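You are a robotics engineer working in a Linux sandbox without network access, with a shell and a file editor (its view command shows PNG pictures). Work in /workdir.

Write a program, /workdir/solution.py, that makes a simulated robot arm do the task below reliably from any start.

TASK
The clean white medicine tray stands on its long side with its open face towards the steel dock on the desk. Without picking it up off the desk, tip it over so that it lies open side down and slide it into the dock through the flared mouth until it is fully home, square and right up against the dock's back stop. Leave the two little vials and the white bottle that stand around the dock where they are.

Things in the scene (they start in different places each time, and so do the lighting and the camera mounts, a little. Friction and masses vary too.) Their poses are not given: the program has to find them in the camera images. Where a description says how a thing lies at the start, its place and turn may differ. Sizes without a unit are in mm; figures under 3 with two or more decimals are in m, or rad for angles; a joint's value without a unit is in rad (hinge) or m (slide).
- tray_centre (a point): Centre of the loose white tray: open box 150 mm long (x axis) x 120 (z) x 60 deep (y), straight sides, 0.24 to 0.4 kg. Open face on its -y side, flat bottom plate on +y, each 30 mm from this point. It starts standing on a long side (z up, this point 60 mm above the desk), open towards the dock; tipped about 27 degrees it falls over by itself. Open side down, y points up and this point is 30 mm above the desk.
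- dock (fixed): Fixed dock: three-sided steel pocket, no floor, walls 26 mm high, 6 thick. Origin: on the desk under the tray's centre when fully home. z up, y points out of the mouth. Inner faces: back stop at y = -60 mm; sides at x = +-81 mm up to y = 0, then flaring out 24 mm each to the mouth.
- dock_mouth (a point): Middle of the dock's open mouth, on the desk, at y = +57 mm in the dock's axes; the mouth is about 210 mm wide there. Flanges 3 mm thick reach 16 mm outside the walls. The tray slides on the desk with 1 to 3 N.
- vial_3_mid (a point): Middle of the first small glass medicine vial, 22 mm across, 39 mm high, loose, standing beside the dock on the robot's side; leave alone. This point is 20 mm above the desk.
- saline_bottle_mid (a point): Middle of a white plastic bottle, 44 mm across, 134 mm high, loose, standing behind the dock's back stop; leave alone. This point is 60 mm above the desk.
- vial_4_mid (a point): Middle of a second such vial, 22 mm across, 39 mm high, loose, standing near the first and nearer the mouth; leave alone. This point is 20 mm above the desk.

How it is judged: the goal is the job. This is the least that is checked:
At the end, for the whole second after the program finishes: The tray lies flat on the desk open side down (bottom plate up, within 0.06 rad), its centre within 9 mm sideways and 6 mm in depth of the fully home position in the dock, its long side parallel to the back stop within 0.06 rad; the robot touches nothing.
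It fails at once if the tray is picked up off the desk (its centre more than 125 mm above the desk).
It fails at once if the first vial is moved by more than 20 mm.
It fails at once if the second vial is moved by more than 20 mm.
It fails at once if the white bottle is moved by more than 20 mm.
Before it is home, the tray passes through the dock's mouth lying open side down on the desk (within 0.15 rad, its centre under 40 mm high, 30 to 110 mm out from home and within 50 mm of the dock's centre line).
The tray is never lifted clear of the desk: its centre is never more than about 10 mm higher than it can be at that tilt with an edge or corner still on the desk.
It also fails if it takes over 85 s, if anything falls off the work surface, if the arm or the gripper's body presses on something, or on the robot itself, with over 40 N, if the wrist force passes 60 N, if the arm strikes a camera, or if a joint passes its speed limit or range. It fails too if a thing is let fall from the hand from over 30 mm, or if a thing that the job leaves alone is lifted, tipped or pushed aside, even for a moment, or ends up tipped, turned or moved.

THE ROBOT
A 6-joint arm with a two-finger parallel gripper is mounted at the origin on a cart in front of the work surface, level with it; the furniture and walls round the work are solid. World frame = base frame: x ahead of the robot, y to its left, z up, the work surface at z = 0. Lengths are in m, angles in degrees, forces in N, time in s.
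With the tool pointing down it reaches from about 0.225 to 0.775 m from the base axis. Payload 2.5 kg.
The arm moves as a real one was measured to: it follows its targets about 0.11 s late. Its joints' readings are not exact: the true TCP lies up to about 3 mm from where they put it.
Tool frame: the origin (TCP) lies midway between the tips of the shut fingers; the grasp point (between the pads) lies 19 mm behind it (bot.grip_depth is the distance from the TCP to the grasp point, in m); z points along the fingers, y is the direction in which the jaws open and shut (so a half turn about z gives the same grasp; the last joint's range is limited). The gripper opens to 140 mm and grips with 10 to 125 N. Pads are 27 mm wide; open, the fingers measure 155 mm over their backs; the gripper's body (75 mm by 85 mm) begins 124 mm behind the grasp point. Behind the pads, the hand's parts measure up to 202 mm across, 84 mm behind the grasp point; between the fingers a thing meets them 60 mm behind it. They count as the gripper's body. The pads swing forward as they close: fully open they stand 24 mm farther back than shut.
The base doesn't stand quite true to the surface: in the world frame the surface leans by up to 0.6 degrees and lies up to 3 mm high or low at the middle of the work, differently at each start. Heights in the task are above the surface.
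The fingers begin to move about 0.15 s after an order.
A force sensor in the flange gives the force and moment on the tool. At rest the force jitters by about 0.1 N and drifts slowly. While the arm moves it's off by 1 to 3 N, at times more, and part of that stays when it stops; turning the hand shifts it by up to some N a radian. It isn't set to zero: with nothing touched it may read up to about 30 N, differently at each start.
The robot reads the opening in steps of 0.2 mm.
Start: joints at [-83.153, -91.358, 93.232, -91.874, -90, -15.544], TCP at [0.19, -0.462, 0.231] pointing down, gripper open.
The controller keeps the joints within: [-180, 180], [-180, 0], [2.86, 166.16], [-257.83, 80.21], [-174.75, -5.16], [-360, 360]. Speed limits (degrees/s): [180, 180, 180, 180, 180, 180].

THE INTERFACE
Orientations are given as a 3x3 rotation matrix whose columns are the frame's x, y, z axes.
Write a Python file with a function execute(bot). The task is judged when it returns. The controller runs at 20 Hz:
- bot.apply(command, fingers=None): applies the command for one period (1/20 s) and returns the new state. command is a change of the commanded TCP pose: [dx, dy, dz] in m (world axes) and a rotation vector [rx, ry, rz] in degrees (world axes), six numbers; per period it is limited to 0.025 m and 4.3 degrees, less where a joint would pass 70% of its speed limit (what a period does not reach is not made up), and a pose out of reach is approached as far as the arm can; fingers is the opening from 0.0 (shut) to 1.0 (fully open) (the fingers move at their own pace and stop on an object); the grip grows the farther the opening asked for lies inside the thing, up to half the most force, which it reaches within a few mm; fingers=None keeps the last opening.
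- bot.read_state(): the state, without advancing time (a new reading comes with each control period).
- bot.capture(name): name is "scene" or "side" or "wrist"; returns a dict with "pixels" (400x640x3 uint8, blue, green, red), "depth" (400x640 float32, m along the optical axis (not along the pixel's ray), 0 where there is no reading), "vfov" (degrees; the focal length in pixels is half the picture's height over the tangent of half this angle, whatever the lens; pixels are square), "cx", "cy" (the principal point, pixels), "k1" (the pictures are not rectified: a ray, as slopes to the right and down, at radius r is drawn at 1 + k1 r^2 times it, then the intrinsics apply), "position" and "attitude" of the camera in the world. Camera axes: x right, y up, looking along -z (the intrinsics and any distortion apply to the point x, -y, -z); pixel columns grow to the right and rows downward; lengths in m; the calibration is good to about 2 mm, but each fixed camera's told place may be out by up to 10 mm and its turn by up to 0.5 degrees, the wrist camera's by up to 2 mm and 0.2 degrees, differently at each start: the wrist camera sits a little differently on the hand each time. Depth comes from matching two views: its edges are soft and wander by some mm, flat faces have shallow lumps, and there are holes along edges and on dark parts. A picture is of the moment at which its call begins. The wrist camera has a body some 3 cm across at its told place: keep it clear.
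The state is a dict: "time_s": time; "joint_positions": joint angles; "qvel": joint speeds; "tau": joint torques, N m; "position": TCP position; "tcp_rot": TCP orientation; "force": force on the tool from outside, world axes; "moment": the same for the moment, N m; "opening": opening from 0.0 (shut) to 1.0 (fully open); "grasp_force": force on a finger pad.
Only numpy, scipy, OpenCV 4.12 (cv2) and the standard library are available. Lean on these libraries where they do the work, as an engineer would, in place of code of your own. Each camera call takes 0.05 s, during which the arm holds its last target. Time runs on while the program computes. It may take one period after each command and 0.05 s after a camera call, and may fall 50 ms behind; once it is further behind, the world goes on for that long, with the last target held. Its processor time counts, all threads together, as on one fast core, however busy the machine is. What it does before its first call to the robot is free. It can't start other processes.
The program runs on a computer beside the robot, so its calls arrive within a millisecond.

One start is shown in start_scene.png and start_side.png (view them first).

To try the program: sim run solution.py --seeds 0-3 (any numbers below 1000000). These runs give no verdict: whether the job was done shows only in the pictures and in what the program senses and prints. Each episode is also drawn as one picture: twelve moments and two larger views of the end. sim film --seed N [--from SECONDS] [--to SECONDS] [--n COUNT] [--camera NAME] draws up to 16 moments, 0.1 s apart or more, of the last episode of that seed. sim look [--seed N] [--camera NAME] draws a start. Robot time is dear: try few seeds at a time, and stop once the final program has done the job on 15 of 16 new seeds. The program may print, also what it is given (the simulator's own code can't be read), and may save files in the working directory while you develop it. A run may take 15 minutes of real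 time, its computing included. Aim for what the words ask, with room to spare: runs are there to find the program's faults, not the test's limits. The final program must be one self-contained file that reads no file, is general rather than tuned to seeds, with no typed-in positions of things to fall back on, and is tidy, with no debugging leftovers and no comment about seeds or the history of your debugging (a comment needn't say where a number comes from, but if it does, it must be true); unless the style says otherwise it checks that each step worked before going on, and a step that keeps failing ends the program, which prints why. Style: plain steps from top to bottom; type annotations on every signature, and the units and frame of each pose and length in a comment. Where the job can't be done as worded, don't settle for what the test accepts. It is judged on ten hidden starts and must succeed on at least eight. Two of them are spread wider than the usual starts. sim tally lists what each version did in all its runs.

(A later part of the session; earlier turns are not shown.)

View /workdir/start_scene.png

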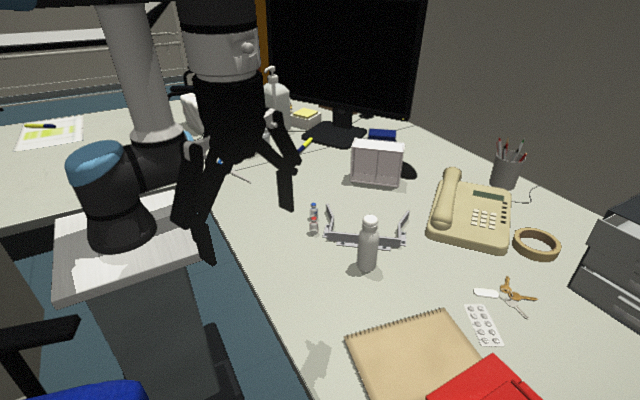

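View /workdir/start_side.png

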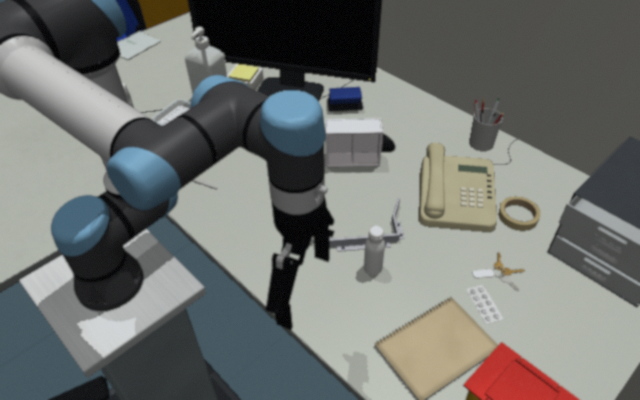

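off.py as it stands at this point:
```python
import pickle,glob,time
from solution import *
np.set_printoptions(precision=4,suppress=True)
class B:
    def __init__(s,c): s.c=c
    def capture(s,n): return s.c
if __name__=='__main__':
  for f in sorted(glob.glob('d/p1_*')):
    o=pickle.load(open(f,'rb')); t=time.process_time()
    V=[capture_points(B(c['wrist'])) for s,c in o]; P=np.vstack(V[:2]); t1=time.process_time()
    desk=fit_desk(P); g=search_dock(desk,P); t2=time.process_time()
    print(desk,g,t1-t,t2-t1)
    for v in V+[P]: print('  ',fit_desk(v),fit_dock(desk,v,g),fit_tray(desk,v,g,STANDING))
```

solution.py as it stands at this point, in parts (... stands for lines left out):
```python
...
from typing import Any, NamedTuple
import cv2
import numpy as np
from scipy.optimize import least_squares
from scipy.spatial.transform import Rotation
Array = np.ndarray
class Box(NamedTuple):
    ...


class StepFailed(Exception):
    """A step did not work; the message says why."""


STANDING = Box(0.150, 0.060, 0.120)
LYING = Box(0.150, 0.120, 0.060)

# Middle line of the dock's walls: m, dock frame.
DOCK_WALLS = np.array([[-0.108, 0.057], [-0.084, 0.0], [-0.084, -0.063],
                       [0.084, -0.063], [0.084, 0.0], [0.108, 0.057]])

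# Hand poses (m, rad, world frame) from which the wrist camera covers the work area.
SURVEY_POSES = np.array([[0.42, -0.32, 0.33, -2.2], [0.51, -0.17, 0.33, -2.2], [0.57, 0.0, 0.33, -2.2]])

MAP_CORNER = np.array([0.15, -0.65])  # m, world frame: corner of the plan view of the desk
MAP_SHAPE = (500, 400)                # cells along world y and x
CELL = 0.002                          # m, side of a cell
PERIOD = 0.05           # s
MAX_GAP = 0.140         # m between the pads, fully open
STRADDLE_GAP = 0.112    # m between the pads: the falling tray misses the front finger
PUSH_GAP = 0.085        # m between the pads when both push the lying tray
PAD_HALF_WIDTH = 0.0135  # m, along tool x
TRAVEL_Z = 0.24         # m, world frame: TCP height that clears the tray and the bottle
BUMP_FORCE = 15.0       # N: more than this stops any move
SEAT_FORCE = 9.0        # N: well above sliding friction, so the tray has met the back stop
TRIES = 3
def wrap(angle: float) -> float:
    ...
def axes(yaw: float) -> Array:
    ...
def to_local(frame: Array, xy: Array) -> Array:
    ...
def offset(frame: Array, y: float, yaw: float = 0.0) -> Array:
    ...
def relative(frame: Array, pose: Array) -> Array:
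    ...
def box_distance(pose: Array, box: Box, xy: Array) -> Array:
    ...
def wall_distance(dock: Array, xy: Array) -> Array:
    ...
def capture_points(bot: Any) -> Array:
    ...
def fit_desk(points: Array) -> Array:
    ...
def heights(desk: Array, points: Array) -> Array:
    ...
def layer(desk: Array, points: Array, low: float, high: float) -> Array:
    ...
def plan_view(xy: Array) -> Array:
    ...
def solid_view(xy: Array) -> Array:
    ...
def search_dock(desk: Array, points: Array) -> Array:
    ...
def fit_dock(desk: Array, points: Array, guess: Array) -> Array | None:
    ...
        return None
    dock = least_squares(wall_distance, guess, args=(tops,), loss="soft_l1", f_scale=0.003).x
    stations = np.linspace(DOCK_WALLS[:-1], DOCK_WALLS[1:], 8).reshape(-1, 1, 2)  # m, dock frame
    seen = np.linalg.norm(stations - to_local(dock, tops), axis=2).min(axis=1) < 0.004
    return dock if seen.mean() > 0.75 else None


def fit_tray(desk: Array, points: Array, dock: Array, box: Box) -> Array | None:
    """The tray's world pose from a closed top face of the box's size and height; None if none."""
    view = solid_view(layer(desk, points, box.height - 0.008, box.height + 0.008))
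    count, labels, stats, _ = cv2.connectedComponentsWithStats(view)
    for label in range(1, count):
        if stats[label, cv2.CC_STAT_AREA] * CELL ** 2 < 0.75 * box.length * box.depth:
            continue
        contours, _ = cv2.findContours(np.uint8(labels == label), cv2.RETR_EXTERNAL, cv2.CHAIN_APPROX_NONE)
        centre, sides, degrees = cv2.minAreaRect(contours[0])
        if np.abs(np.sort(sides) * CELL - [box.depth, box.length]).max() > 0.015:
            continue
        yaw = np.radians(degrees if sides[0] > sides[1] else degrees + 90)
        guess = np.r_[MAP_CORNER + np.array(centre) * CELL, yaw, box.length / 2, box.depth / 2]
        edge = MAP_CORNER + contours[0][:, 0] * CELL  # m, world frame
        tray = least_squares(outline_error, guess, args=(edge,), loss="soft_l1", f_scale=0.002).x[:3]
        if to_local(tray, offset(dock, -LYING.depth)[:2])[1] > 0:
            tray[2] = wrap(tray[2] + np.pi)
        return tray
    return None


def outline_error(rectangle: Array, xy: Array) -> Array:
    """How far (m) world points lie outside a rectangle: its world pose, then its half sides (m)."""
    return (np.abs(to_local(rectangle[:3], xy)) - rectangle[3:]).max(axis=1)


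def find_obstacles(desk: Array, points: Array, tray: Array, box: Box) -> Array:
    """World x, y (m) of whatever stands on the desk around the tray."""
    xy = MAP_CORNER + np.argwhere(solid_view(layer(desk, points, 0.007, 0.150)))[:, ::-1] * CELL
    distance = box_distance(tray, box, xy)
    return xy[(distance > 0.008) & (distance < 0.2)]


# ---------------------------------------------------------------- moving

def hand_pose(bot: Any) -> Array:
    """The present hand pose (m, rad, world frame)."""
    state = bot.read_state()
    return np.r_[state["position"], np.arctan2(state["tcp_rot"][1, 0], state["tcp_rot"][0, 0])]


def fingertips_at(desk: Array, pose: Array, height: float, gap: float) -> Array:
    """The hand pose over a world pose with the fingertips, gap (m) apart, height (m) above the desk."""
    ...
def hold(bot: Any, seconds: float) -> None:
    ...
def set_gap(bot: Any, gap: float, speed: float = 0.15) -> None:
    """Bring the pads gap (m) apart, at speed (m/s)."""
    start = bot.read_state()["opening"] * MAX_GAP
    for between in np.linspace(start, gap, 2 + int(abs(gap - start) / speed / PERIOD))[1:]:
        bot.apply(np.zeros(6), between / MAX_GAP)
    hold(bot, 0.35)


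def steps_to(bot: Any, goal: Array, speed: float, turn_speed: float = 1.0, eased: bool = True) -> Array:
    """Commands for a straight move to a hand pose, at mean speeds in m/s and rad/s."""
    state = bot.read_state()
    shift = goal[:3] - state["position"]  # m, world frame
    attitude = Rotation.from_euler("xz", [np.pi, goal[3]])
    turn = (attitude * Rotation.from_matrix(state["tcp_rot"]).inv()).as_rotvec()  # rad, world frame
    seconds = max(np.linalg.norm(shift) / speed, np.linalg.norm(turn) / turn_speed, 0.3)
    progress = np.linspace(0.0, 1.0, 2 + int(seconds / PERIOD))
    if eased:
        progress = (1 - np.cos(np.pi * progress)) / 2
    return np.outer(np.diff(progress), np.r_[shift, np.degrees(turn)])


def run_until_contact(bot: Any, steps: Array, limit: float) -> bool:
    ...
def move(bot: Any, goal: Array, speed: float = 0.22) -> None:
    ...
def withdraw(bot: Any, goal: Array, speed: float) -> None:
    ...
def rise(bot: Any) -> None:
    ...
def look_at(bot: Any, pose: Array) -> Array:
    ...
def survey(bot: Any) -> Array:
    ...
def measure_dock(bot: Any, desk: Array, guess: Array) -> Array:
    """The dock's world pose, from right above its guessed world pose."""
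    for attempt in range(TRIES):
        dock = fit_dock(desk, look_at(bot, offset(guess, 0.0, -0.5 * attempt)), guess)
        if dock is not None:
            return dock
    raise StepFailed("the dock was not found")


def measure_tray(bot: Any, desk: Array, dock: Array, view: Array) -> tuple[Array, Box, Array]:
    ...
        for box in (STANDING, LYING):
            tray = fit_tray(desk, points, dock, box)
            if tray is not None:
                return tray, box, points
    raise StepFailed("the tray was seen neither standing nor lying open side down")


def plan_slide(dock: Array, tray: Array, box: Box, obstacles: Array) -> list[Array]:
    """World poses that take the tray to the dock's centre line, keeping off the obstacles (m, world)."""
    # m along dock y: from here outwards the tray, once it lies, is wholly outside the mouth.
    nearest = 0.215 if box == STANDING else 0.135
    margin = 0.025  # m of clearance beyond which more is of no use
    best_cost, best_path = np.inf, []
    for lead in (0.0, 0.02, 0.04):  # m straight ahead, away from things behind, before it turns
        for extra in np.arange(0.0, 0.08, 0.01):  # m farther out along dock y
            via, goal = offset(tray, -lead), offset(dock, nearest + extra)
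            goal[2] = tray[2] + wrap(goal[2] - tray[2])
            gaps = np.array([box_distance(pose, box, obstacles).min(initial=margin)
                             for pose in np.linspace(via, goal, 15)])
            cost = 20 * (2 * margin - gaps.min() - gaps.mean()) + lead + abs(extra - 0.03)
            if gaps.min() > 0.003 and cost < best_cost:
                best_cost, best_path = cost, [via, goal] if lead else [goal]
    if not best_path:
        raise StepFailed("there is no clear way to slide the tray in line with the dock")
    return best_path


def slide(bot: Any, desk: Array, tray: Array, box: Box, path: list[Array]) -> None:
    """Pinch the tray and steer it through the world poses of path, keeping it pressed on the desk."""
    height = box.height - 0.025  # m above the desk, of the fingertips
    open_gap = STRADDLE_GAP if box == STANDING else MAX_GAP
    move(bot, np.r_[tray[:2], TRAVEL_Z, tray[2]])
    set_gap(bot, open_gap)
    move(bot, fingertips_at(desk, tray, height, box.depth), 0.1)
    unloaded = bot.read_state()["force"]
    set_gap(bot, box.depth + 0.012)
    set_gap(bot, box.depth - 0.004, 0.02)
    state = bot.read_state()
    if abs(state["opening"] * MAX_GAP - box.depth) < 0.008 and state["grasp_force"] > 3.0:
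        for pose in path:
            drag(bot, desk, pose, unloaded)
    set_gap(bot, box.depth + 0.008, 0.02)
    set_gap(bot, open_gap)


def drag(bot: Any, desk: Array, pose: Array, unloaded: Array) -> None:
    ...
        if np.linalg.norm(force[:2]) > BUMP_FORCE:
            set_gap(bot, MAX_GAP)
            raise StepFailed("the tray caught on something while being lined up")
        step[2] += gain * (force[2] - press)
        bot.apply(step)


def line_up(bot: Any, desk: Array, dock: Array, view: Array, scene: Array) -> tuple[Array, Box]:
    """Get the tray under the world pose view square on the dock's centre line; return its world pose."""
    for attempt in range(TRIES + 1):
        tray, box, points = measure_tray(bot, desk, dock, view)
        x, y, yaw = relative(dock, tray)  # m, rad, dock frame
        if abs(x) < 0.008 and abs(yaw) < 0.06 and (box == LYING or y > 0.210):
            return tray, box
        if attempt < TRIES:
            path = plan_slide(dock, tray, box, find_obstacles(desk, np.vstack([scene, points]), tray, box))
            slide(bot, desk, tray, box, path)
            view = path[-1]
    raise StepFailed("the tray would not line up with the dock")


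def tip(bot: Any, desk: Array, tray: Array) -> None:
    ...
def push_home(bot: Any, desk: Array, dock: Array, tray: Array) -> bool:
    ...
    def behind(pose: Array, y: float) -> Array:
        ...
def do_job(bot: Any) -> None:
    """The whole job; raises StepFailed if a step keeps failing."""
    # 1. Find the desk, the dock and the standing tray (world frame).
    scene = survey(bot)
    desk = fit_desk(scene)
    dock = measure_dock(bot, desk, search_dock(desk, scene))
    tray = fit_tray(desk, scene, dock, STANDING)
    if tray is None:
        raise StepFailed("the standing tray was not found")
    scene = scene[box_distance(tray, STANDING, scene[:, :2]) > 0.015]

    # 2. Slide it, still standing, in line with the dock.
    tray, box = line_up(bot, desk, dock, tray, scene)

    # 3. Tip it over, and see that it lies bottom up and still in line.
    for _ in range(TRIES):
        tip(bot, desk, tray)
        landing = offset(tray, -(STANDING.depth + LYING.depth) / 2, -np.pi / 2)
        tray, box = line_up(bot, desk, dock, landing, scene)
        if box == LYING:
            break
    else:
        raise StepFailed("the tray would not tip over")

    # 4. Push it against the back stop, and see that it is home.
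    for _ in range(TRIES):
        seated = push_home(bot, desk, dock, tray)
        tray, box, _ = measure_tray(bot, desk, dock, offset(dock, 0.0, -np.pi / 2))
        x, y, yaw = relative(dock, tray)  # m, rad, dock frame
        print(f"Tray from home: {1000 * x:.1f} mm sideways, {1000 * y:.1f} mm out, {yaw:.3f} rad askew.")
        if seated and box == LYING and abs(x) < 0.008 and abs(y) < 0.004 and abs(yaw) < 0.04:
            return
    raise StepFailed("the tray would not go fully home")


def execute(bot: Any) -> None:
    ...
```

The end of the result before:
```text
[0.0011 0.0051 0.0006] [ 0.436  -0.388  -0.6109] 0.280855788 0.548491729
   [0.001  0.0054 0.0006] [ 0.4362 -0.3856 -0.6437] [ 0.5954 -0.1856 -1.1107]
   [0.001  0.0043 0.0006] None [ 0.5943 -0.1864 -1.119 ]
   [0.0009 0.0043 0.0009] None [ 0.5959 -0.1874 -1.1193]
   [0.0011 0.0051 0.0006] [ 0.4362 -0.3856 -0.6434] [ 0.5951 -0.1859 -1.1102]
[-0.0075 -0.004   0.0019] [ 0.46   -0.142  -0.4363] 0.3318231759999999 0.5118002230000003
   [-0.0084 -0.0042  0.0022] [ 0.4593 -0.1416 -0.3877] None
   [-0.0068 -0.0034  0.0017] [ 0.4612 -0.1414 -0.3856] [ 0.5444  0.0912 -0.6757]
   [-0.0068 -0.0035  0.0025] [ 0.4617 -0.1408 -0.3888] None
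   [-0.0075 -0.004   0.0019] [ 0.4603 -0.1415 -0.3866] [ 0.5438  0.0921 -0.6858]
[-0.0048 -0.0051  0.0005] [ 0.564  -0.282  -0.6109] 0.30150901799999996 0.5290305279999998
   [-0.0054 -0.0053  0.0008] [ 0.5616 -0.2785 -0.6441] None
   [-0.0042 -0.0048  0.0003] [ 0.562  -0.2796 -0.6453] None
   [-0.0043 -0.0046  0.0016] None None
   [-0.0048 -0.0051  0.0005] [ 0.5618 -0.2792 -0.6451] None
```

```bash
cd /workdir; python3 - <<'E'
s=open('solution.py').read()
s=s.replace('''def fit_tray(desk''','''def search_tray(desk: Array, points: Array, dock: Array) -> Array:
    """The standing tray's rough world pose: the largest face at its height in front of the dock."""
    tops = layer(desk, points, STANDING.height - 0.008, STANDING.height + 0.008)
    x, y = to_local(dock, tops).T  # m, dock frame
    count, _, stats, centres = cv2.connectedComponentsWithStats(solid_view(tops[np.abs(x) < y]))
    if count < 2:
        raise StepFailed("the standing tray was not found")
    return np.r_[MAP_CORNER + centres[1 + stats[1:, cv2.CC_STAT_AREA].argmax()] * CELL, dock[2]]


def fit_tray(desk''',1)
s=s.replace('''    tray = fit_tray(desk, scene, dock, STANDING)
    if tray is None:
        raise StepFailed("the standing tray was not found")
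    scene = scene[box_distance(tray, STANDING, scene[:, :2]) > 0.015]
''','''    tray, box, _ = measure_tray(bot, desk, dock, search_tray(desk, scene, dock))
    scene = scene[box_distance(tray, box, scene[:, :2]) > 0.015]  # everything but the tray
''')
open('solution.py','w').write(s)
E
cat solution.py hooks.py > dev.py; sim run dev.py --seeds 4
```

```text
seed 4: ran (46.52 s, 0.32 s of it while the program computed)
  peaks (forces smoothed over 0.04 s; joint_speed as a share of its limit): {'wrist_N': 11.97, 'joint_speed': 0.61}
  printed:
    4.0-4.0 fit_desk [-0.0036 -0.0037  0.0002]
    4.2-6.2 measure_dock (array([ 0.562 , -0.2803, -0.6452]), array([-0.0002,  0.0002,  0.0343]))
    6.2-7.8 measure_tray (array([ 0.7157, -0.0904, -1.0686]), 'rel', array([ 0.0087,  0.2441, -0.4235]), 0.12)
    7.8-8.7 measure_tray (array([ 0.7156, -0.0906, -1.0701]), 'rel', array([ 0.0087,  0.244 , -0.425 ]), 0.12)
    8.7-8.8 plan_slide ([array([-0.   ,  0.225,  0.   ])], 'gaps', array([0.0083, 0.0046]))
    13.6-16.6 drag ('Fz', array([2.2851, 2.841 , 3.984 ]), 'Fxy', 3.6, 'grip', array([ 0.415 , 59.2569]))
    18.1-19.9 measure_tray (array([ 0.6975, -0.1005, -0.6512]), 'rel', array([ 0.0002,  0.2251, -0.0061]), 0.12)
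    19.9-27.5 tip [2.4418 1.5604 1.6706]
    27.5-30.6 measure_tray (array([ 0.6413, -0.1727, -0.6468]), 'rel', array([-0.0013,  0.1337, -0.0016]), 0.06)
    30.6-42.9 push_home (True, array([8.8219, 8.9492, 2.2733]), 'tcp y', 0.0741)
    42.9-45.2 measure_tray (array([ 0.5616, -0.2803, -0.6455]), 'rel', array([-0.0003, -0.0002, -0.0004]), 0.06)
    Tray from home: -0.3 mm sideways, -0.2 mm out, -0.000 rad askew.
    Done: the tray is home.
    /workdir/d/r_84536.pkl
seed 4 drawn, picture: /workdir/pics/film_5_4.png
1 run
```

View /workdir/pics/film_5_4.png

```bash
cd /workdir; cat > show.py <<'E'
import sys
from off import *
L,C,ev=pickle.load(open(sys.argv[1],'rb'))
V=[capture_points(B(c)) for c in C]; scene=np.vstack(V[:3]); desk=fit_desk(scene)
dock=fit_dock(desk,V[3],search_dock(desk,scene)); tray=fit_tray(desk,V[4],dock,STANDING)
for v in V: print(fit_desk(v), np.r_[tray[:2],1]@fit_desk(v))
scene=scene[box_distance(tray,STANDING,scene[:,:2])>0.015]
ob=find_obstacles(desk,np.vstack([scene,V[5]]),tray,STANDING)
im=np.zeros((400,640,3),np.uint8)
px=lambda xy:np.int32(((xy-tray[:2])*[1,-1])*1000+[320,200])
for p in px(ob): cv2.circle(im,tuple(map(int,p)),1,(255,255,255),-1)
for p,col in [(tray,(0,0,255))]+[(q,(0,255,0)) for q in plan_slide(dock,tray,STANDING,ob)]:
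    cv2.polylines(im,[px(np.array([[1,1],[1,-1],[-1,-1],[-1,1]])*[.075,.03]@axes(p[2]).T+p[:2])],True,col)
I=[c['pixels'] for c in C]+[im]
while len(I)%3: I.append(im*0)
cv2.imwrite('m.png',np.vstack([np.hstack(I[i:i+3]) for i in range(0,len(I),3)]))
E
python3 show.py d/r_84536.pkl; sim film --seed 4 --from 24.5 --to 27.5 --n 16 --camera side
```

View /workdir/m.png

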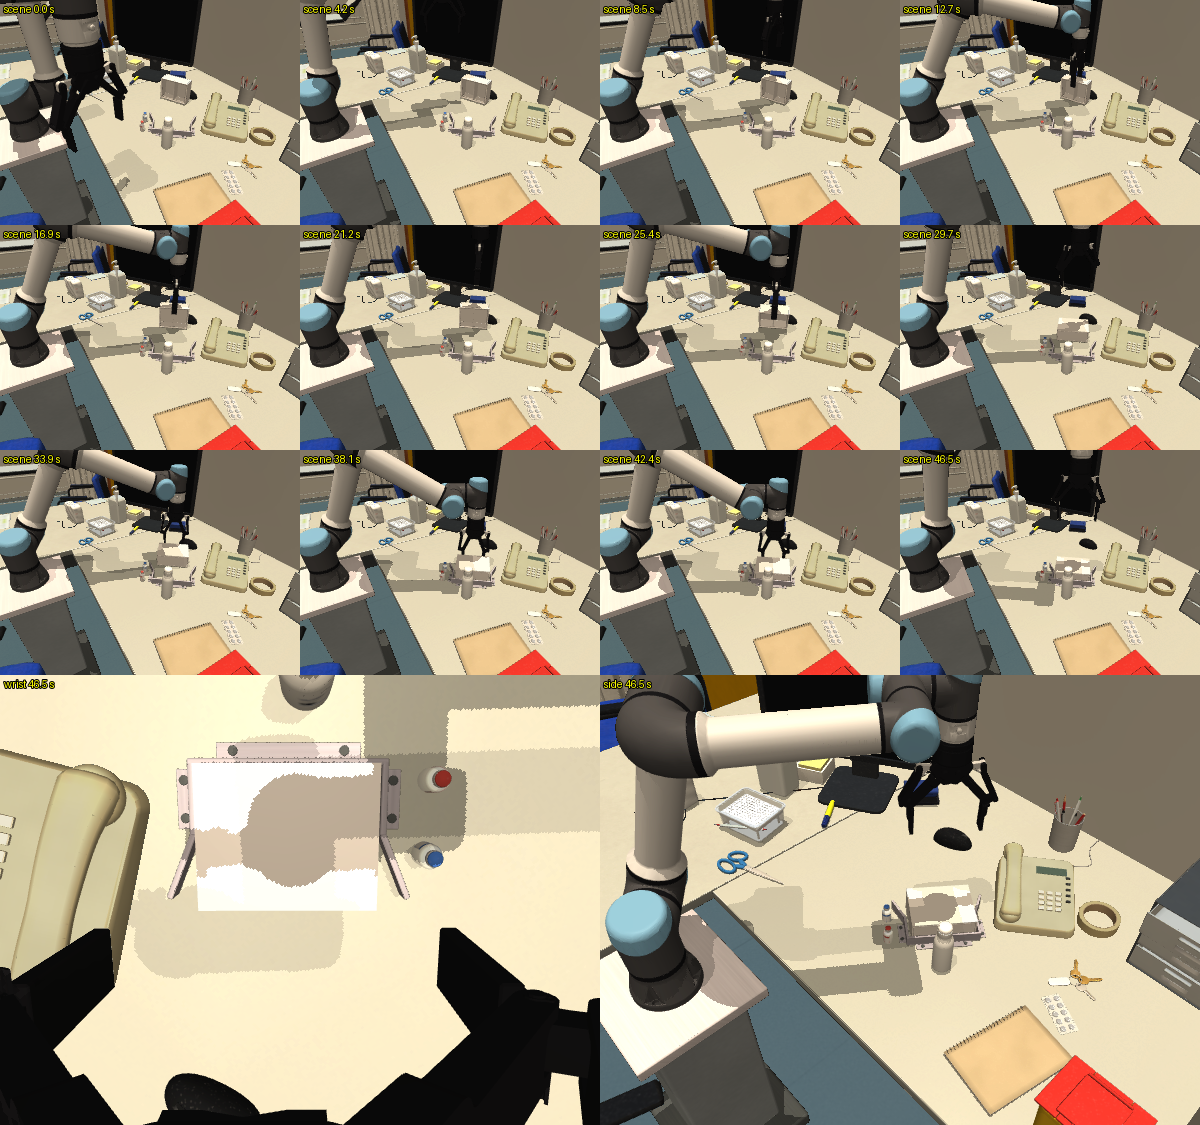

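```text
[-0.005  -0.0048  0.0004] -0.0027294345777611174
[-0.0041 -0.0048  0.0003] -0.0021597273977214297
[-0.0034 -0.0037  0.0003] -0.001727710121397445
[-0.0054 -0.0034  0.0017] -0.0018191996000461823
[-0.0042 -0.0033  0.0012] -0.0015020094986147026
[-0.0038 -0.0032  0.0009] -0.0015163375666294094
[-0.0043 -0.0032  0.0012] -0.0015282764069526028
[-0.0038 -0.0051  0.0006] -0.0016940609369338242
[-0.0044 -0.0053  0.0007] -0.0019496127650915824
picture: /workdir/pics/part_0_4.png
```

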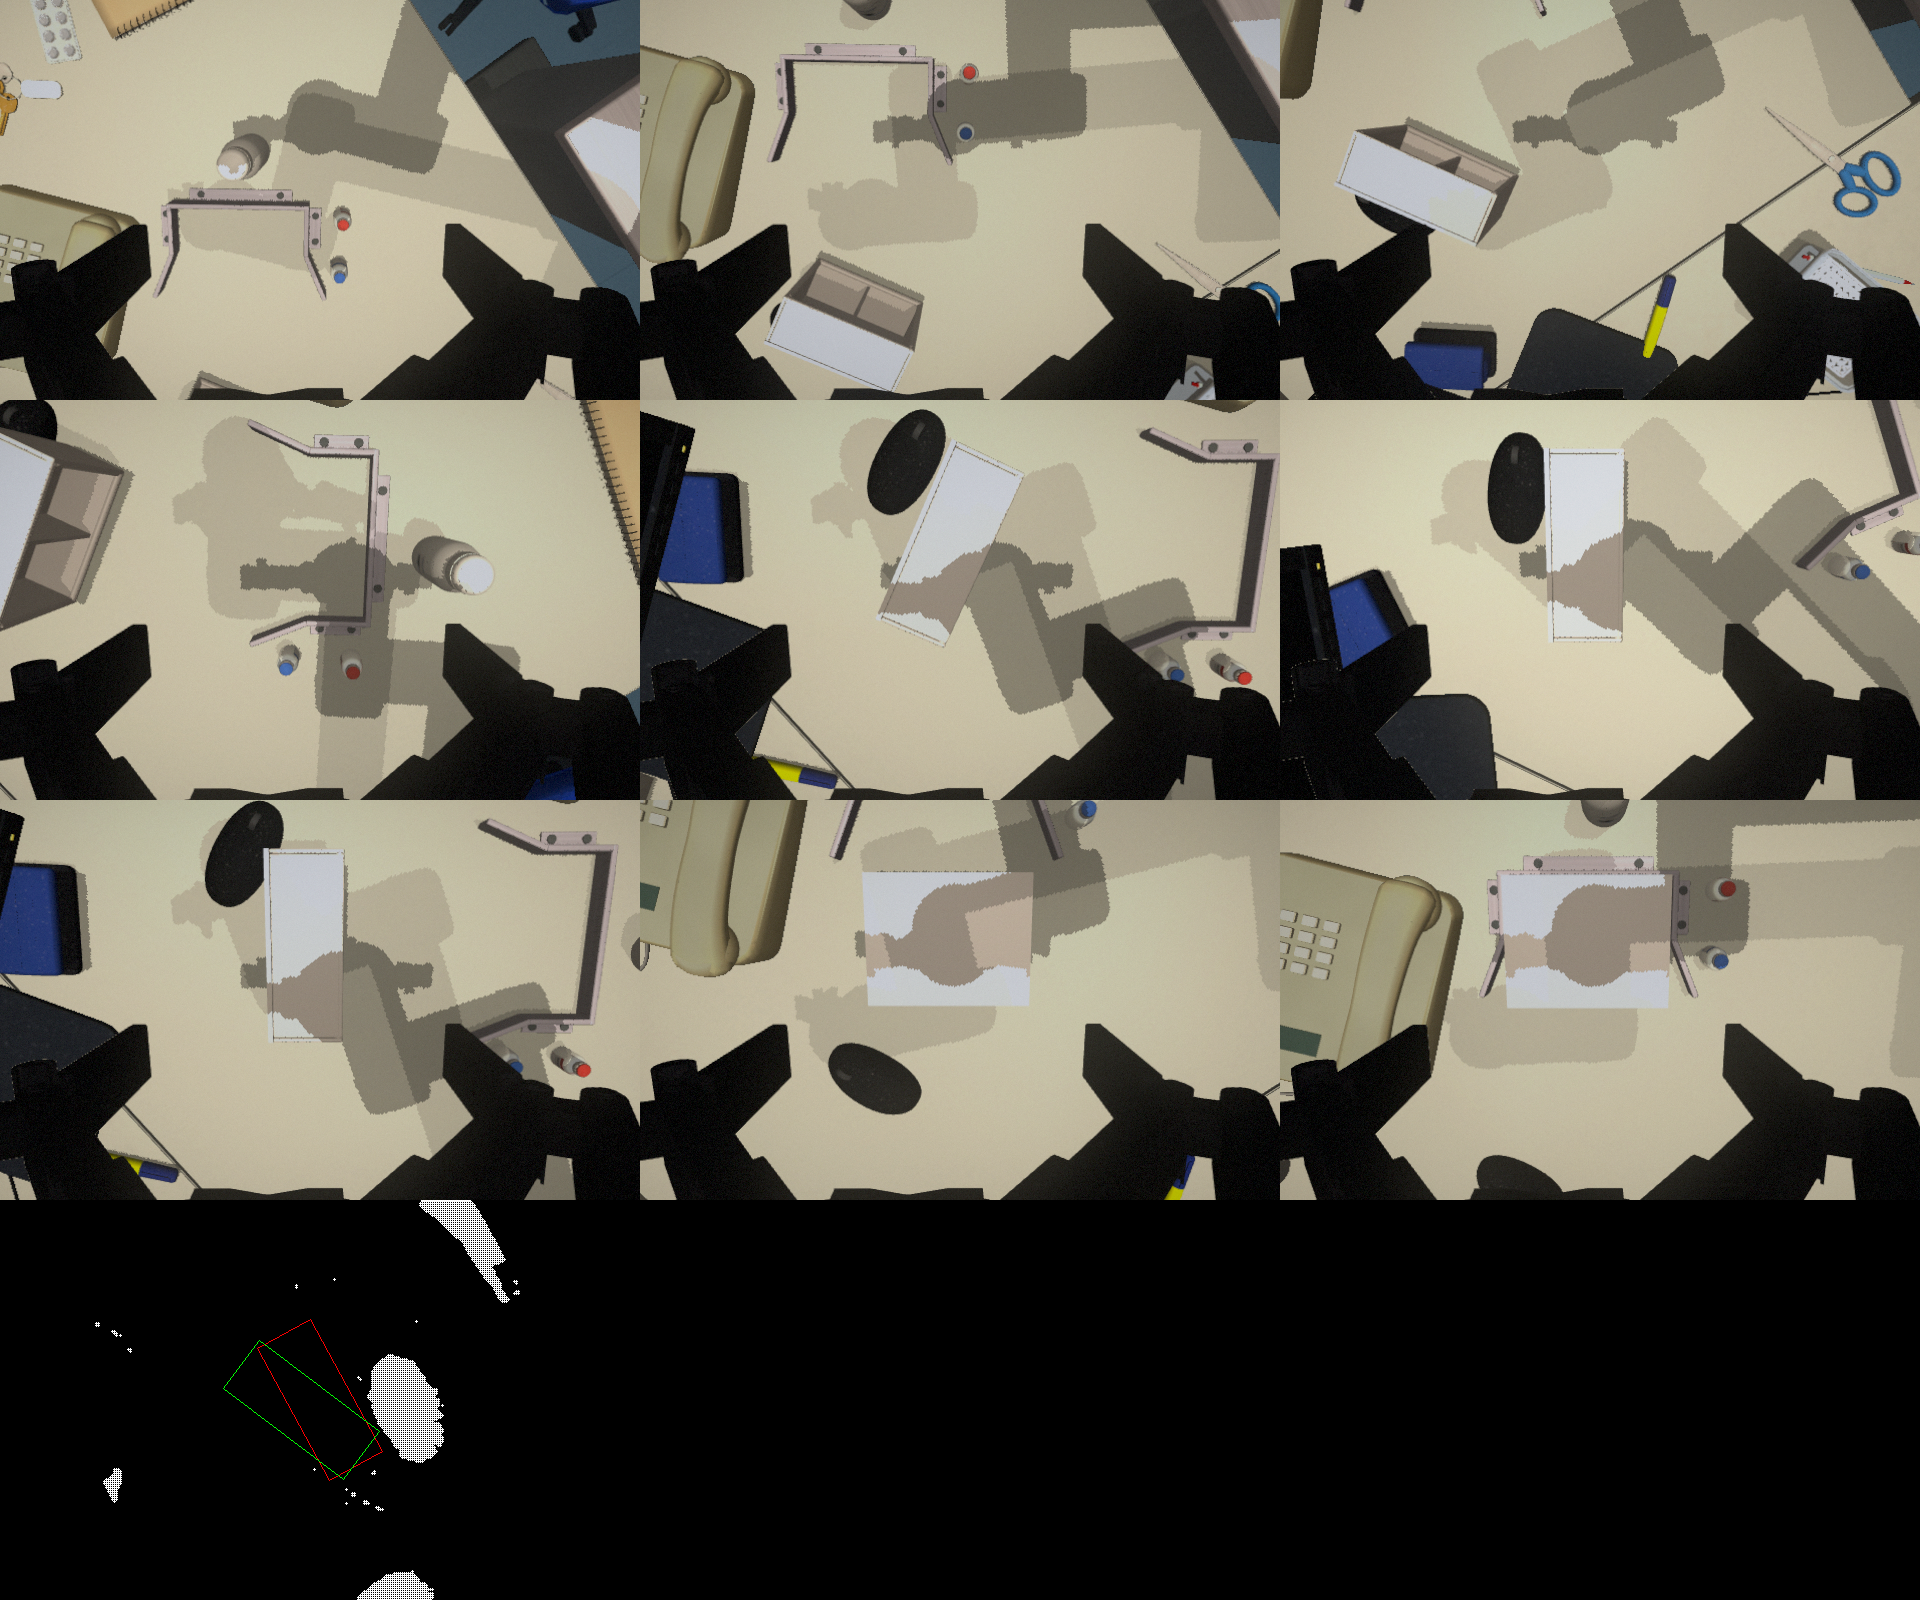

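View /workdir/pics/part_0_4.png

```bash
cd /workdir; python3 - <<'E'
from off import *
np.set_printoptions(precision=2,linewidth=170)
L,C,ev=pickle.load(open('d/r_84536.pkl','rb'))
for a,b,k in((12.3,14.2,1),(16.4,17.6,2),(23,27.4,4),(40.5,42.4,1)):
    m=L[(L[:,0]>a)&(L[:,0]<b)][::k]
    print(np.c_[m[:,0],m[:,1:4]*1000,m[:,4:7]-m[0,4:7],m[:,7]*140,m[:,8]])
print(L[:,9:].min(0),L[:,9:].max(0))
v=np.abs(np.diff(L[:,9:],axis=0))/np.diff(L[:,0])[:,None]; print(v.max(0),L[v.argmax(0),0])
E
```

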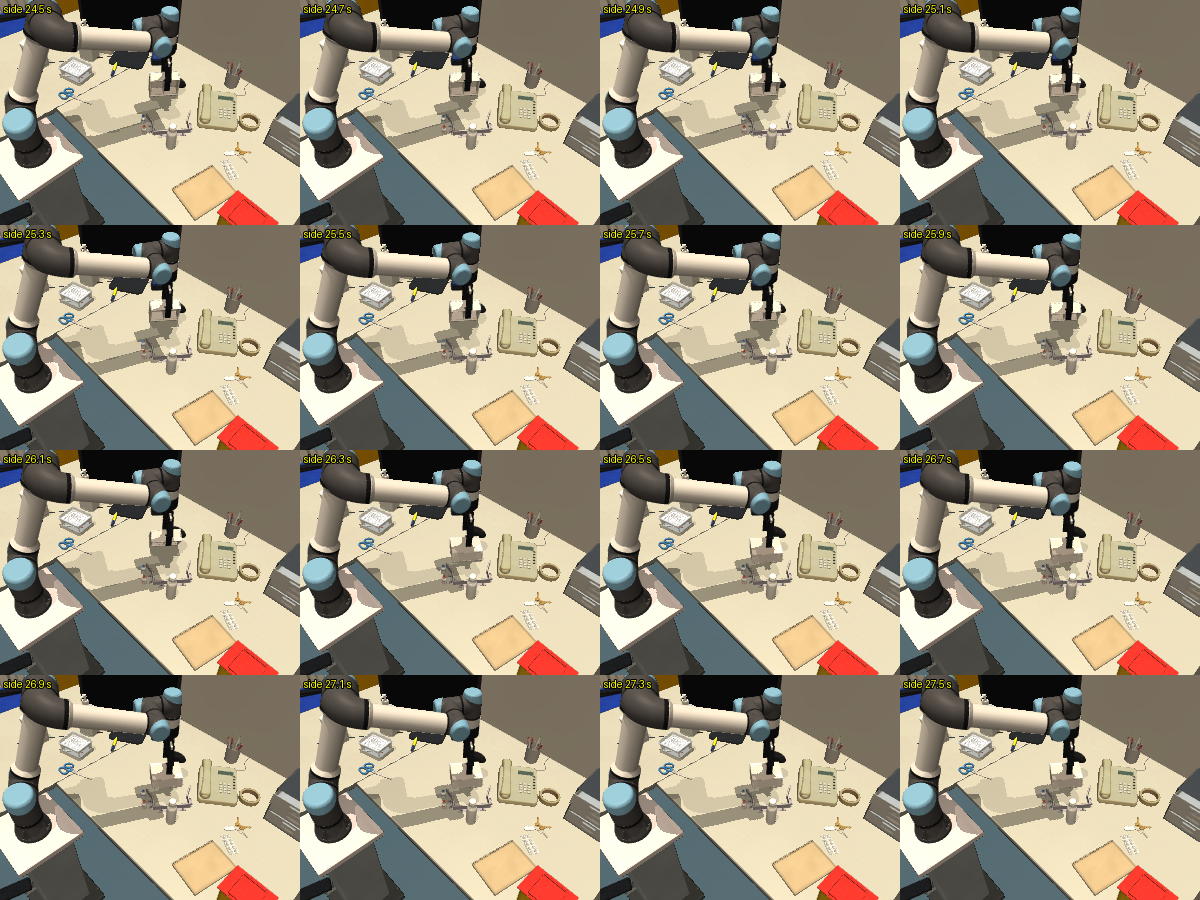

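```text
[[ 12.32 715.64 -90.56  88.61   0.     0.     0.    72.04   0.  ]
 [ 12.37 715.64 -90.56  88.61   0.49  -0.29   0.18  72.04   0.  ]
 [ 12.42 715.65 -90.57  88.61   0.09  -0.28  -0.07  72.04   0.  ]
 [ 12.47 715.64 -90.57  88.6    0.2   -0.21   0.1   72.04   0.  ]
 [ 12.52 715.64 -90.56  88.6    0.24  -0.17  -0.22  72.04   0.  ]
 [ 12.57 715.64 -90.56  88.6    0.15  -0.36   0.18  72.04   0.  ]
 [ 12.62 715.64 -90.55  88.61   0.44  -0.16   0.14  71.05   0.  ]
 [ 12.67 715.65 -90.56  88.61   0.29  -0.14   0.02  70.22   0.  ]
 [ 12.72 715.64 -90.57  88.6    0.05  -0.19   0.05  69.22   0.  ]
 [ 12.77 715.64 -90.55  88.6    0.28  -0.25   0.1   68.23   0.  ]
 [ 12.82 715.63 -90.57  88.6    0.43  -0.08   0.16  67.4    0.  ]
 [ 12.87 715.63 -90.56  88.6    0.44  -0.51   0.12  66.4    0.  ]
 [ 12.92 715.64 -90.56  88.61   0.    -0.45   0.14  65.4    0.  ]
 [ 12.97 715.64 -90.56  88.61   0.33  -0.19   0.22  64.57   0.  ]
 [ 13.02 715.64 -90.57  88.61   0.13   0.12   0.12  63.58   0.  ]
 [ 13.07 715.64 -90.56  88.61   0.34  -0.56  -0.02  62.58   0.  ]
 [ 13.12 715.64 -90.56  88.6    0.33  -0.38   0.36  61.75   0.  ]
 [ 13.17 715.66 -90.57  88.61   0.46   0.04   0.24  60.76   0.22]
 [ 13.22 715.75 -90.5   88.68   1.2    0.28   0.46  59.93   3.26]
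 [ 13.27 715.78 -90.5   88.77   0.55   0.32   1.65  59.43  17.26]
 [ 13.32 715.81 -90.49  88.85   0.71   0.9    2.46  58.93  31.25]
 [ 13.37 715.83 -90.48  88.93   0.34   1.01   2.82  58.6   45.2 ]
 [ 13.42 715.85 -90.48  89.02   0.21   1.26   3.62  58.1   59.1 ]
 [ 13.47 715.85 -90.48  89.02   0.6    0.98   4.01  58.1   59.16]
 [ 13.52 715.86 -90.48  89.02   0.47   0.93   3.81  58.1   59.16]
 [ 13.57 715.86 -90.47  89.03   0.54   1.08   3.87  58.1   59.16]
 [ 13.62 715.85 -90.48  89.02   0.3    0.9    4.02  58.1   59.16]
 [ 13.67 715.85 -90.48  89.01   0.46   0.88   4.11  58.1   59.16]
 [ 13.72 715.85 -90.47  89.01   0.23   1.     3.95  58.1   59.16]
 [ 13.77 715.85 -90.47  89.02   0.15   0.99   3.54  58.1   59.15]
 [ 13.82 715.85 -90.48  89.02   0.32   1.05   3.46  58.1   59.15]
 [ 13.87 715.85 -90.48  89.03   0.7    0.82   3.42  58.1   59.15]
 [ 13.92 715.85 -90.48  89.03   0.39   0.97   3.84  58.1   59.14]
 [ 13.97 715.85 -90.48  89.01   0.75   1.07   3.64  58.1   59.14]
 [ 14.02 715.84 -90.49  89.03   0.65   0.9    3.71  58.1   59.14]
 [ 14.07 715.85 -90.48  89.03   0.76   0.72   3.41  58.1   59.14]
 [ 14.12 715.84 -90.48  89.03   0.63   0.97   3.26  58.1   59.13]
 [ 14.17 715.82 -90.49  89.03   1.06   1.2    3.37  58.1   59.12]]
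[[  16.42  697.44 -100.21   89.13    0.      0.      0.     58.1    59.25]
 [  16.52  697.44 -100.21   89.14    0.     -0.19   -0.15   58.1    59.25]
 [  16.62  697.45 -100.22   89.15   -0.     -0.08   -0.29   58.1    59.26]
 [  16.72  697.45 -100.21   89.15    0.06    0.38    0.03   58.1    59.26]
 [  16.82  697.19 -100.47   88.77   -0.16   -2.07   -2.68   60.09    0.49]
 [  16.92  697.06 -100.57   88.72   -0.99   -2.59   -3.3    62.08    0.  ]
 [  17.02  697.06 -100.58   88.71   -1.18   -2.54   -3.31   64.08    0.  ]
 [  17.12  697.06 -100.58   88.73   -1.63   -2.69   -2.91   66.07    0.  ]
 [  17.22  697.06 -100.59   88.73   -1.25   -2.44   -3.01   67.89    0.  ]
 [  17.32  697.06 -100.58   88.71   -1.41   -2.56   -2.88   68.06    0.  ]
 [  17.42  697.06 -100.58   88.71   -1.08   -2.64   -3.13   68.06    0.  ]
 [  17.52  697.06 -100.58   88.71   -1.23   -2.38   -2.96   68.06    0.  ]]
[[  23.02  691.41 -108.56   82.82    0.      0.      0.    112.05    0.  ]
 [  23.22  689.34 -111.27   82.82    0.37    0.07    0.54  112.05    0.  ]
 [  23.42  685.07 -116.91   82.86   -0.53   -0.12   -0.47  112.05    0.  ]
 [  23.62  682.14 -120.8    82.9     0.01   -0.41   -1.2   112.05    0.  ]
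 [  23.82  681.88 -121.13   82.94    0.4     0.13   -0.81  112.05    0.46]
 [  24.02  681.01 -122.16   83.67    0.78    0.51   -0.7   112.05    0.5 ]
 [  24.22  678.12 -126.     86.42    0.56    0.6    -0.04  112.05    0.59]
 [  24.42  675.02 -130.11   89.05    0.54    1.12    0.26  112.05    0.69]
 [  24.62  671.83 -134.34   91.43    0.77    1.35    0.77  112.05    0.79]
 [  24.82  668.51 -138.7    93.47    0.78    0.63    0.78  112.05    0.69]
 [  25.02  665.16 -143.14   95.24    0.12   -0.28    1.18  112.05    0.53]
 [  25.22  661.73 -147.63   96.71    0.32    0.34    0.69  112.05    0.44]
 [  25.42  658.25 -152.17   97.88    0.04    0.32    0.27  112.05    0.3 ]
 [  25.62  654.75 -156.76   98.79    0.26    0.25   -0.47  112.05    0.17]
 [  25.82  651.21 -161.35   99.39    0.35   -0.14   -0.09  112.05    0.03]
 [  26.02  647.7  -165.96   99.74   -0.46    0.46   -0.37  112.05    0.  ]
 [  26.22  644.18 -170.58   99.81   -0.05   -0.17   -0.82  112.05    0.  ]
 [  26.42  640.67 -175.17   99.59   -0.37   -0.49   -0.61  112.05    0.  ]
 [  26.62  637.18 -179.77   99.09   -0.68    0.15    0.44  112.05    0.  ]
 [  26.82  633.7  -184.33   98.3    -0.28    0.09   -0.36  112.05    0.  ]
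 [  27.02  631.92 -186.65   97.79   -0.2     0.09   -0.75  112.05    0.  ]
 [  27.22  631.88 -186.7    97.78   -0.12    0.35   -0.31  112.05    0.  ]]
[[  40.52  608.88 -217.83    4.95    0.      0.      0.     84.99    0.87]
 [  40.57  608.73 -218.04    4.96    0.33    0.01    0.16   84.99    0.87]
 [  40.62  608.58 -218.23    4.96    0.54   -0.26    0.07   84.99    0.86]
 [  40.67  608.44 -218.43    4.97    0.47    0.33    0.46   84.99    0.86]
 [  40.72  608.29 -218.62    4.97    0.61   -0.03   -0.04   84.99    0.86]
 [  40.77  608.14 -218.82    4.96    0.66    0.13    0.16   84.99    0.86]
 [  40.82  607.98 -219.03    4.96    0.62   -0.12    0.15   84.99    0.86]
 [  40.87  607.84 -219.22    4.96    0.58   -0.18    0.04   84.99    0.86]
 [  40.92  607.69 -219.41    4.96    0.56   -0.33   -0.02   84.99    0.86]
 [  40.97  607.54 -219.62    4.97    0.65    0.39    0.2    84.99    0.86]
 [  41.02  607.41 -219.82    4.99    0.45    0.19    0.24   84.99    0.86]
 [  41.07  607.24 -220.02    4.98    0.55    0.15   -0.28   84.99    0.85]
 [  41.12  607.1  -220.21    4.97    0.05    0.05   -0.53   84.99    0.85]
 [  41.17  606.95 -220.41    4.98    0.02    0.42   -0.46   84.99    0.85]
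 [  41.22  606.8  -220.61    4.98    0.24    0.01   -0.26   84.99    0.85]
 [  41.27  606.69 -220.79    5.      1.53    0.61    0.04   84.99    1.51]
 [  41.32  606.69 -220.87    5.04    2.51    2.07    0.2    84.99    2.17]
 [  41.37  606.68 -220.93    5.11    3.25    2.93    0.58   84.99    2.85]
 [  41.42  606.65 -221.      5.15    3.76    3.94    0.99   84.99    3.55]
 [  41.47  606.64 -221.05    5.21    5.08    5.02    1.3    84.99    4.24]
 [  41.52  606.63 -221.1     5.26    6.09    5.96    1.49   84.99    4.94]
 [  41.57  606.62 -221.15    5.31    7.01    7.01    1.81   84.99    5.64]
 [  41.62  606.6  -221.18    5.36    7.67    7.82    2.07   84.99    6.18]
 [  41.67  606.64 -221.13    5.36    7.08    6.86    1.94   84.99    5.7 ]
 [  41.72  606.68 -221.06    5.38    7.14    6.86    1.57   84.99    5.58]
 [  41.77  606.67 -221.06    5.36    6.72    6.78    1.93   84.99    5.53]
 [  41.82  606.67 -221.06    5.34    7.27    6.85    1.35   84.99    5.52]
 [  41.87  606.68 -221.06    5.34    6.95    6.53    2.24   84.99    5.51]
 [  41.92  606.67 -221.04    5.33    6.7     6.79    1.69   84.99    5.51]
 [  41.97  606.68 -221.06    5.34    6.87    6.68    2.02   84.99    5.47]
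 [  42.02  606.7  -221.03    5.34    6.34    6.08    1.41   84.99    5.1 ]
 [  42.07  606.73 -220.97    5.3     4.99    4.54    1.13   84.99    4.03]
 [  42.12  606.79 -220.87    5.25    2.32    1.49    0.59   84.99    2.2 ]
 [  42.17  606.89 -220.67    5.13   -0.3    -0.81    0.32   84.99    0.19]
 [  42.22  607.25 -220.13    5.06   -0.57   -1.32    1.     84.99    0.  ]
 [  42.27  607.95 -219.25    5.07   -0.65   -1.68    0.65   84.99    0.  ]
 [  42.32  608.78 -218.18    5.08   -0.44   -1.39    1.1    84.99    0.  ]
 [  42.37  609.68 -217.01    5.09   -1.42   -1.59    1.1    84.99    0.  ]]
[ -83.15  -92.22   50.16 -119.7   -90.15  -15.53] [-13.6  -56.37  93.23 -76.4  -89.85 112.46]
[ 36.74  21.36  36.5   38.02   1.24 110.87] [ 0.75  7.09 18.62 18.57 42.12  5.14]
```

```bash
cd /workdir; python3 - <<'E'
s=open('solution.py').read()
def between(a,b,new):
    global s
    i=s.index(a); j=s.index(b,i); s=s[:i]+new+s[j:]
def rep(a,b):
    global s
    assert s.count(a)==1,a; s=s.replace(a,b)
between('def find_obstacles','# ---------------------------------------------------------------- moving','''def find_obstacles(desk: Array, points: Array, tray: Array, box: Box) -> Array:
    """World x, y (m) of whatever stands on the desk around the tray, which is at a world pose."""
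    things = layer(desk, points, 0.007, 0.150)
    distance = box_distance(tray, box, things)
    view = solid_view(things[(distance > 0.008) & (distance < 0.3)])
    view = cv2.morphologyEx(view, cv2.MORPH_OPEN, np.ones((3, 3), np.uint8))
    _, labels, stats, _ = cv2.connectedComponentsWithStats(view)
    view[stats[labels, cv2.CC_STAT_AREA] < 30] = 0  # patches of so few cells are depth noise
    return MAP_CORNER + np.argwhere(view)[:, ::-1] * CELL


''')
between('def plan_slide','def slide','''def plan_slide(dock: Array, tray: Array, box: Box, obstacles: Array) -> list[Array]:
    """World poses that take the tray to the dock's centre line, keeping off the obstacles (m, world)."""
    lying_y = 0.140  # m along dock y: a tray lying here is wholly outside the mouth
    best_y = lying_y + (TIP_ADVANCE if box == STANDING else 0.0)
    margin = 0.015  # m of clearance beyond which more is of no use
    best_cost, best_path = np.inf, []
    for lead in (0.0, 0.02, 0.04):  # m along tray -y, away from things behind it, before it turns
        for extra in np.linspace(-0.05, 0.05, 11):  # m along dock y
            via, goal = offset(tray, -lead), offset(dock, best_y + extra)
            goal[2] = tray[2] + wrap(goal[2] - tray[2])
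            gaps = np.array([box_distance(pose, box, obstacles).min(initial=margin)
                             for pose in np.linspace(via, goal, 15)])
            cost = 20 * (2 * margin - gaps.min() - gaps.mean()) + lead + abs(extra)
            if gaps.min() > 0.004 and cost < best_cost:
                best_cost, best_path = cost, [via, goal] if lead else [goal]
    if not best_path:
        raise StepFailed("there is no clear way to slide the tray in line with the dock")
    return best_path


''')
rep('''LYING = Box(0.150, 0.120, 0.060)
''','''LYING = Box(0.150, 0.120, 0.060)
TIP_ADVANCE = (STANDING.depth + LYING.depth) / 2  # m along tray -y that tipping moves its centre
''')
rep("box.depth - 0.004, 0.02","box.depth - 0.002, 0.02")
rep("3.0, 1e-5","3.0, 2e-5")
rep('''            drag(bot, desk, pose, unloaded)
''','''            drag(bot, desk, pose, unloaded)
    else:
        print("The pinch missed the tray.")
''')
rep("look_at(bot, offset(guess, 0.0, -0.5 * attempt))","look_at(bot, offset(guess, 0.0, 0.5 * attempt - np.pi / 2))")
rep("turn_speed: float = 1.0","turn_speed: float = 0.85")
between('def line_up','def tip','''def line_up(bot: Any, desk: Array, dock: Array, tray: Array, box: Box, obstacles: Array) -> tuple[Array, Box]:
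    """Get the tray square on the dock's centre line; return its new world pose and how it lies."""
    for attempt in range(TRIES + 1):
        x, _, yaw = relative(dock, tray)  # m, rad, dock frame
        if abs(x) < 0.007 and abs(yaw) < 0.05:
            return tray, box
        if attempt < TRIES:
            path = plan_slide(dock, tray, box, obstacles)
            slide(bot, desk, tray, box, path)
            tray, box, _ = measure_tray(bot, desk, dock, path[-1])
    raise StepFailed("the tray would not line up with the dock")


''')
between('    tray, box, _ = measure_tray(bot, desk, dock, search_tray','    # 4. Push','''    tray, box, close_up = measure_tray(bot, desk, dock, search_tray(desk, scene, dock))
    obstacles = find_obstacles(desk, np.vstack([scene, close_up]), tray, box)

    # 2. Slide it, still standing, in line with the dock.
    tray, box = line_up(bot, desk, dock, tray, box, obstacles)

    # 3. Tip it over, and see that it lies bottom up and still in line.
    for _ in range(TRIES):
        if box == STANDING:
            tip(bot, desk, tray)
            tray, box, _ = measure_tray(bot, desk, dock, offset(tray, -TIP_ADVANCE, -np.pi / 2))
            tray, box = line_up(bot, desk, dock, tray, box, obstacles)
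    if box != LYING:
        raise StepFailed("the tray would not tip over")

''')
open('solution.py','w').write(s)
t=open('show.py').read().replace("scene=scene[box_distance(tray,STANDING,scene[:,:2])>0.015]\n","").replace("V[5]","V[4]")
open('show.py','w').write(t)
E
cat > obs.py <<'E'
import sys
from off import *
I=[]
for f in sys.argv[1:]:
    L,C,ev=pickle.load(open(f,'rb'))
    V=[capture_points(B(c)) for c in C[:5]]; scene=np.vstack(V[:3]); desk=fit_desk(scene)
    dock=fit_dock(desk,V[3],search_dock(desk,scene)); tray=fit_tray(desk,V[4],dock,STANDING)
    ob=find_obstacles(desk,np.vstack([scene,V[4]]),tray,STANDING)
    im=np.zeros((480,480,3),np.uint8); im[0]=im[:,0]=128
    px=lambda xy:np.int32(((xy-tray[:2])*[1,-1])*800+[280,180])
    for p in px(ob): cv2.circle(im,tuple(map(int,p)),1,(255,255,255),-1)
    for p,col in [(tray,(0,0,255))]+[(q,(0,255,0)) for q in plan_slide(dock,tray,STANDING,ob)]:
        cv2.polylines(im,[px(np.array([[1,1],[1,-1],[-1,-1],[-1,1]])*[.075,.03]@axes(p[2]).T+p[:2])],True,col)
    I.append(im)
while len(I)%3: I.append(im*0)
cv2.imwrite('m.png',np.vstack([np.hstack(I[i:i+3]) for i in range(0,len(I),3)]))
E
cat solution.py hooks.py > dev.py; sim run dev.py --seeds 0-3; python3 obs.py d/r_*
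```

View /workdir/m.png

```text
seed 0: ran (8.94 s, 0.19 s of it while the program computed)
  peaks (forces smoothed over 0.04 s; joint_speed as a share of its limit): {'wrist_N': 1.76, 'joint_speed': 0.57}
  printed:
    4.0-4.0 fit_desk [0.0035 0.0024 0.0027]
    4.2-5.5 measure_dock (array([ 0.4636, -0.1504, -0.4861]), array([-0.0007, -0.0022, -0.0375]))
    Stopped: the hand met something at [0.53  0.097 0.24 ] m.
    /workdir/d/r_84536.pkl
seed 1: ran (45.56 s, 0.41 s of it while the program computed)
  peaks (forces smoothed over 0.04 s; joint_speed as a share of its limit): {'wrist_N': 11.69, 'joint_speed': 0.57}
  printed:
    4.0-4.0 fit_desk [-0.0062 -0.0025  0.0015]
    4.2-5.5 measure_dock (array([ 0.4614, -0.1412, -0.3824]), array([-0.001 , -0.0012, -0.0539]))
    5.5-7.8 measure_tray (array([ 0.5447,  0.0918, -0.7069]), 'rel', array([-0.0097,  0.2473, -0.3245]), 0.12)
    7.8-8.0 plan_slide ([array([-0.  ,  0.23,  0.  ])], 'gaps', array([0.0615, 0.0842]))
    12.9-15.3 drag ('Fz', array([0.9003, 2.8221, 3.477 ]), 'Fxy', 4.6, 'grip', array([ 0.4221, 28.8829]))
    16.8-18.6 measure_tray (array([ 0.5482,  0.0729, -0.3784]), 'rel', array([0.0007, 0.2311, 0.004 ]), 0.12)
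    18.6-26.2 tip [2.1731 2.2369 1.2678]
    26.2-29.5 measure_tray (array([ 0.5141, -0.0148, -0.3832]), 'rel', array([ 0.0018,  0.137 , -0.0009]), 0.06)
    29.5-42.0 push_home (True, array([ 5.6989, 11.5079,  2.1043]), 'tcp y', 0.0739)
    42.0-44.3 measure_tray (array([ 0.4617, -0.1404, -0.3875]), 'rel', array([-0.    ,  0.0009, -0.0051]), 0.06)
    Tray from home: -0.0 mm sideways, 0.9 mm out, -0.005 rad askew.
    Done: the tray is home.
    /workdir/d/r_84536.pkl
seed 2: ran (47.56 s, 0.31 s of it while the program computed)
  peaks (forces smoothed over 0.04 s; joint_speed as a share of its limit): {'wrist_N': 10.28, 'joint_speed': 0.57}
  printed:
    4.0-4.0 fit_desk [0.0018 0.0056 0.0003]
    4.2-6.5 measure_dock (array([ 0.4342, -0.3866, -0.6463]), array([ 0.0007, -0.0012,  0.0355]))
    6.5-8.7 measure_tray (array([ 0.593 , -0.1887, -1.121 ]), 'rel', array([ 0.0076,  0.2536, -0.4747]), 0.12)
    8.7-8.8 plan_slide ([array([0.  , 0.23, 0.  ])], 'gaps', array([0.0991, 0.1   ]))
    13.8-17.0 drag ('Fz', array([1.7668, 2.9211, 3.5769]), 'Fxy', 3.6, 'grip', array([ 0.4209, 28.1875]))
    18.5-20.3 measure_tray (array([ 0.5717, -0.2027, -0.6508]), 'rel', array([-0.001 ,  0.2297, -0.0044]), 0.12)
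    20.3-28.0 tip [2.9249 2.1394 2.0896]
    28.0-31.3 measure_tray (array([ 0.5177, -0.2736, -0.6459]), 'rel', array([-0.0014,  0.1404,  0.0004]), 0.06)
    31.3-44.0 push_home (True, array([ 5.0046, 10.5926,  2.8902]), 'tcp y', 0.0725)
    44.0-46.3 measure_tray (array([ 0.4339, -0.3868, -0.6417]), 'rel', array([-0.0001, -0.0003,  0.0046]), 0.06)
    Tray from home: -0.1 mm sideways, -0.3 mm out, 0.005 rad askew.
    Done: the tray is home.
    /workdir/d/r_84536.pkl
seed 3: ran (46.94 s, 0.34 s of it while the program computed)
  peaks (forces smoothed over 0.04 s; joint_speed as a share of its limit): {'wrist_N': 12.15, 'joint_speed': 0.57}
  printed:
    4.0-4.0 fit_desk [ 0.0127  0.0005 -0.0049]
    4.2-6.2 measure_dock (array([ 0.4713, -0.3412, -0.5001]), array([-0.0007, -0.0013, -0.0235]))
    6.2-8.5 measure_tray (array([ 0.5683, -0.1147, -0.9321]), 'rel', array([-0.0234,  0.2453, -0.432 ]), 0.12)
    8.5-8.6 plan_slide ([array([-0.  ,  0.23,  0.  ])], 'gaps', array([0.1405, 0.1146]))
    13.6-16.6 drag ('Fz', array([0.1055, 3.2909, 5.4745]), 'Fxy', 5.6, 'grip', array([ 0.4209, 27.4526]))
    18.1-19.9 measure_tray (array([ 0.5808, -0.1391, -0.4934]), 'rel', array([-0.0008,  0.2299,  0.0066]), 0.12)
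    19.9-27.5 tip [2.2018 1.4658 1.8583]
    27.5-30.8 measure_tray (array([ 0.5379, -0.2188, -0.5015]), 'rel', array([-0.0003,  0.1393, -0.0015]), 0.06)
    30.8-43.4 push_home (True, array([ 4.0842, 12.6889,  4.1058]), 'tcp y', 0.0735)
    43.4-45.6 measure_tray (array([ 0.4702, -0.3415, -0.5017]), 'rel', array([-0.0008, -0.0008, -0.0017]), 0.06)
    Tray from home: -0.8 mm sideways, -0.8 mm out, -0.002 rad askew.
    Done: the tray is home.
    /workdir/d/r_84536.pkl
seed 0 drawn, picture: /workdir/pics/film_9_0.png
seed 1 drawn, picture: /workdir/pics/film_9_1.png
seed 2 drawn, picture: /workdir/pics/film_9_2.png
seed 3 drawn, picture: /workdir/pics/film_9_3.png
4 run
```

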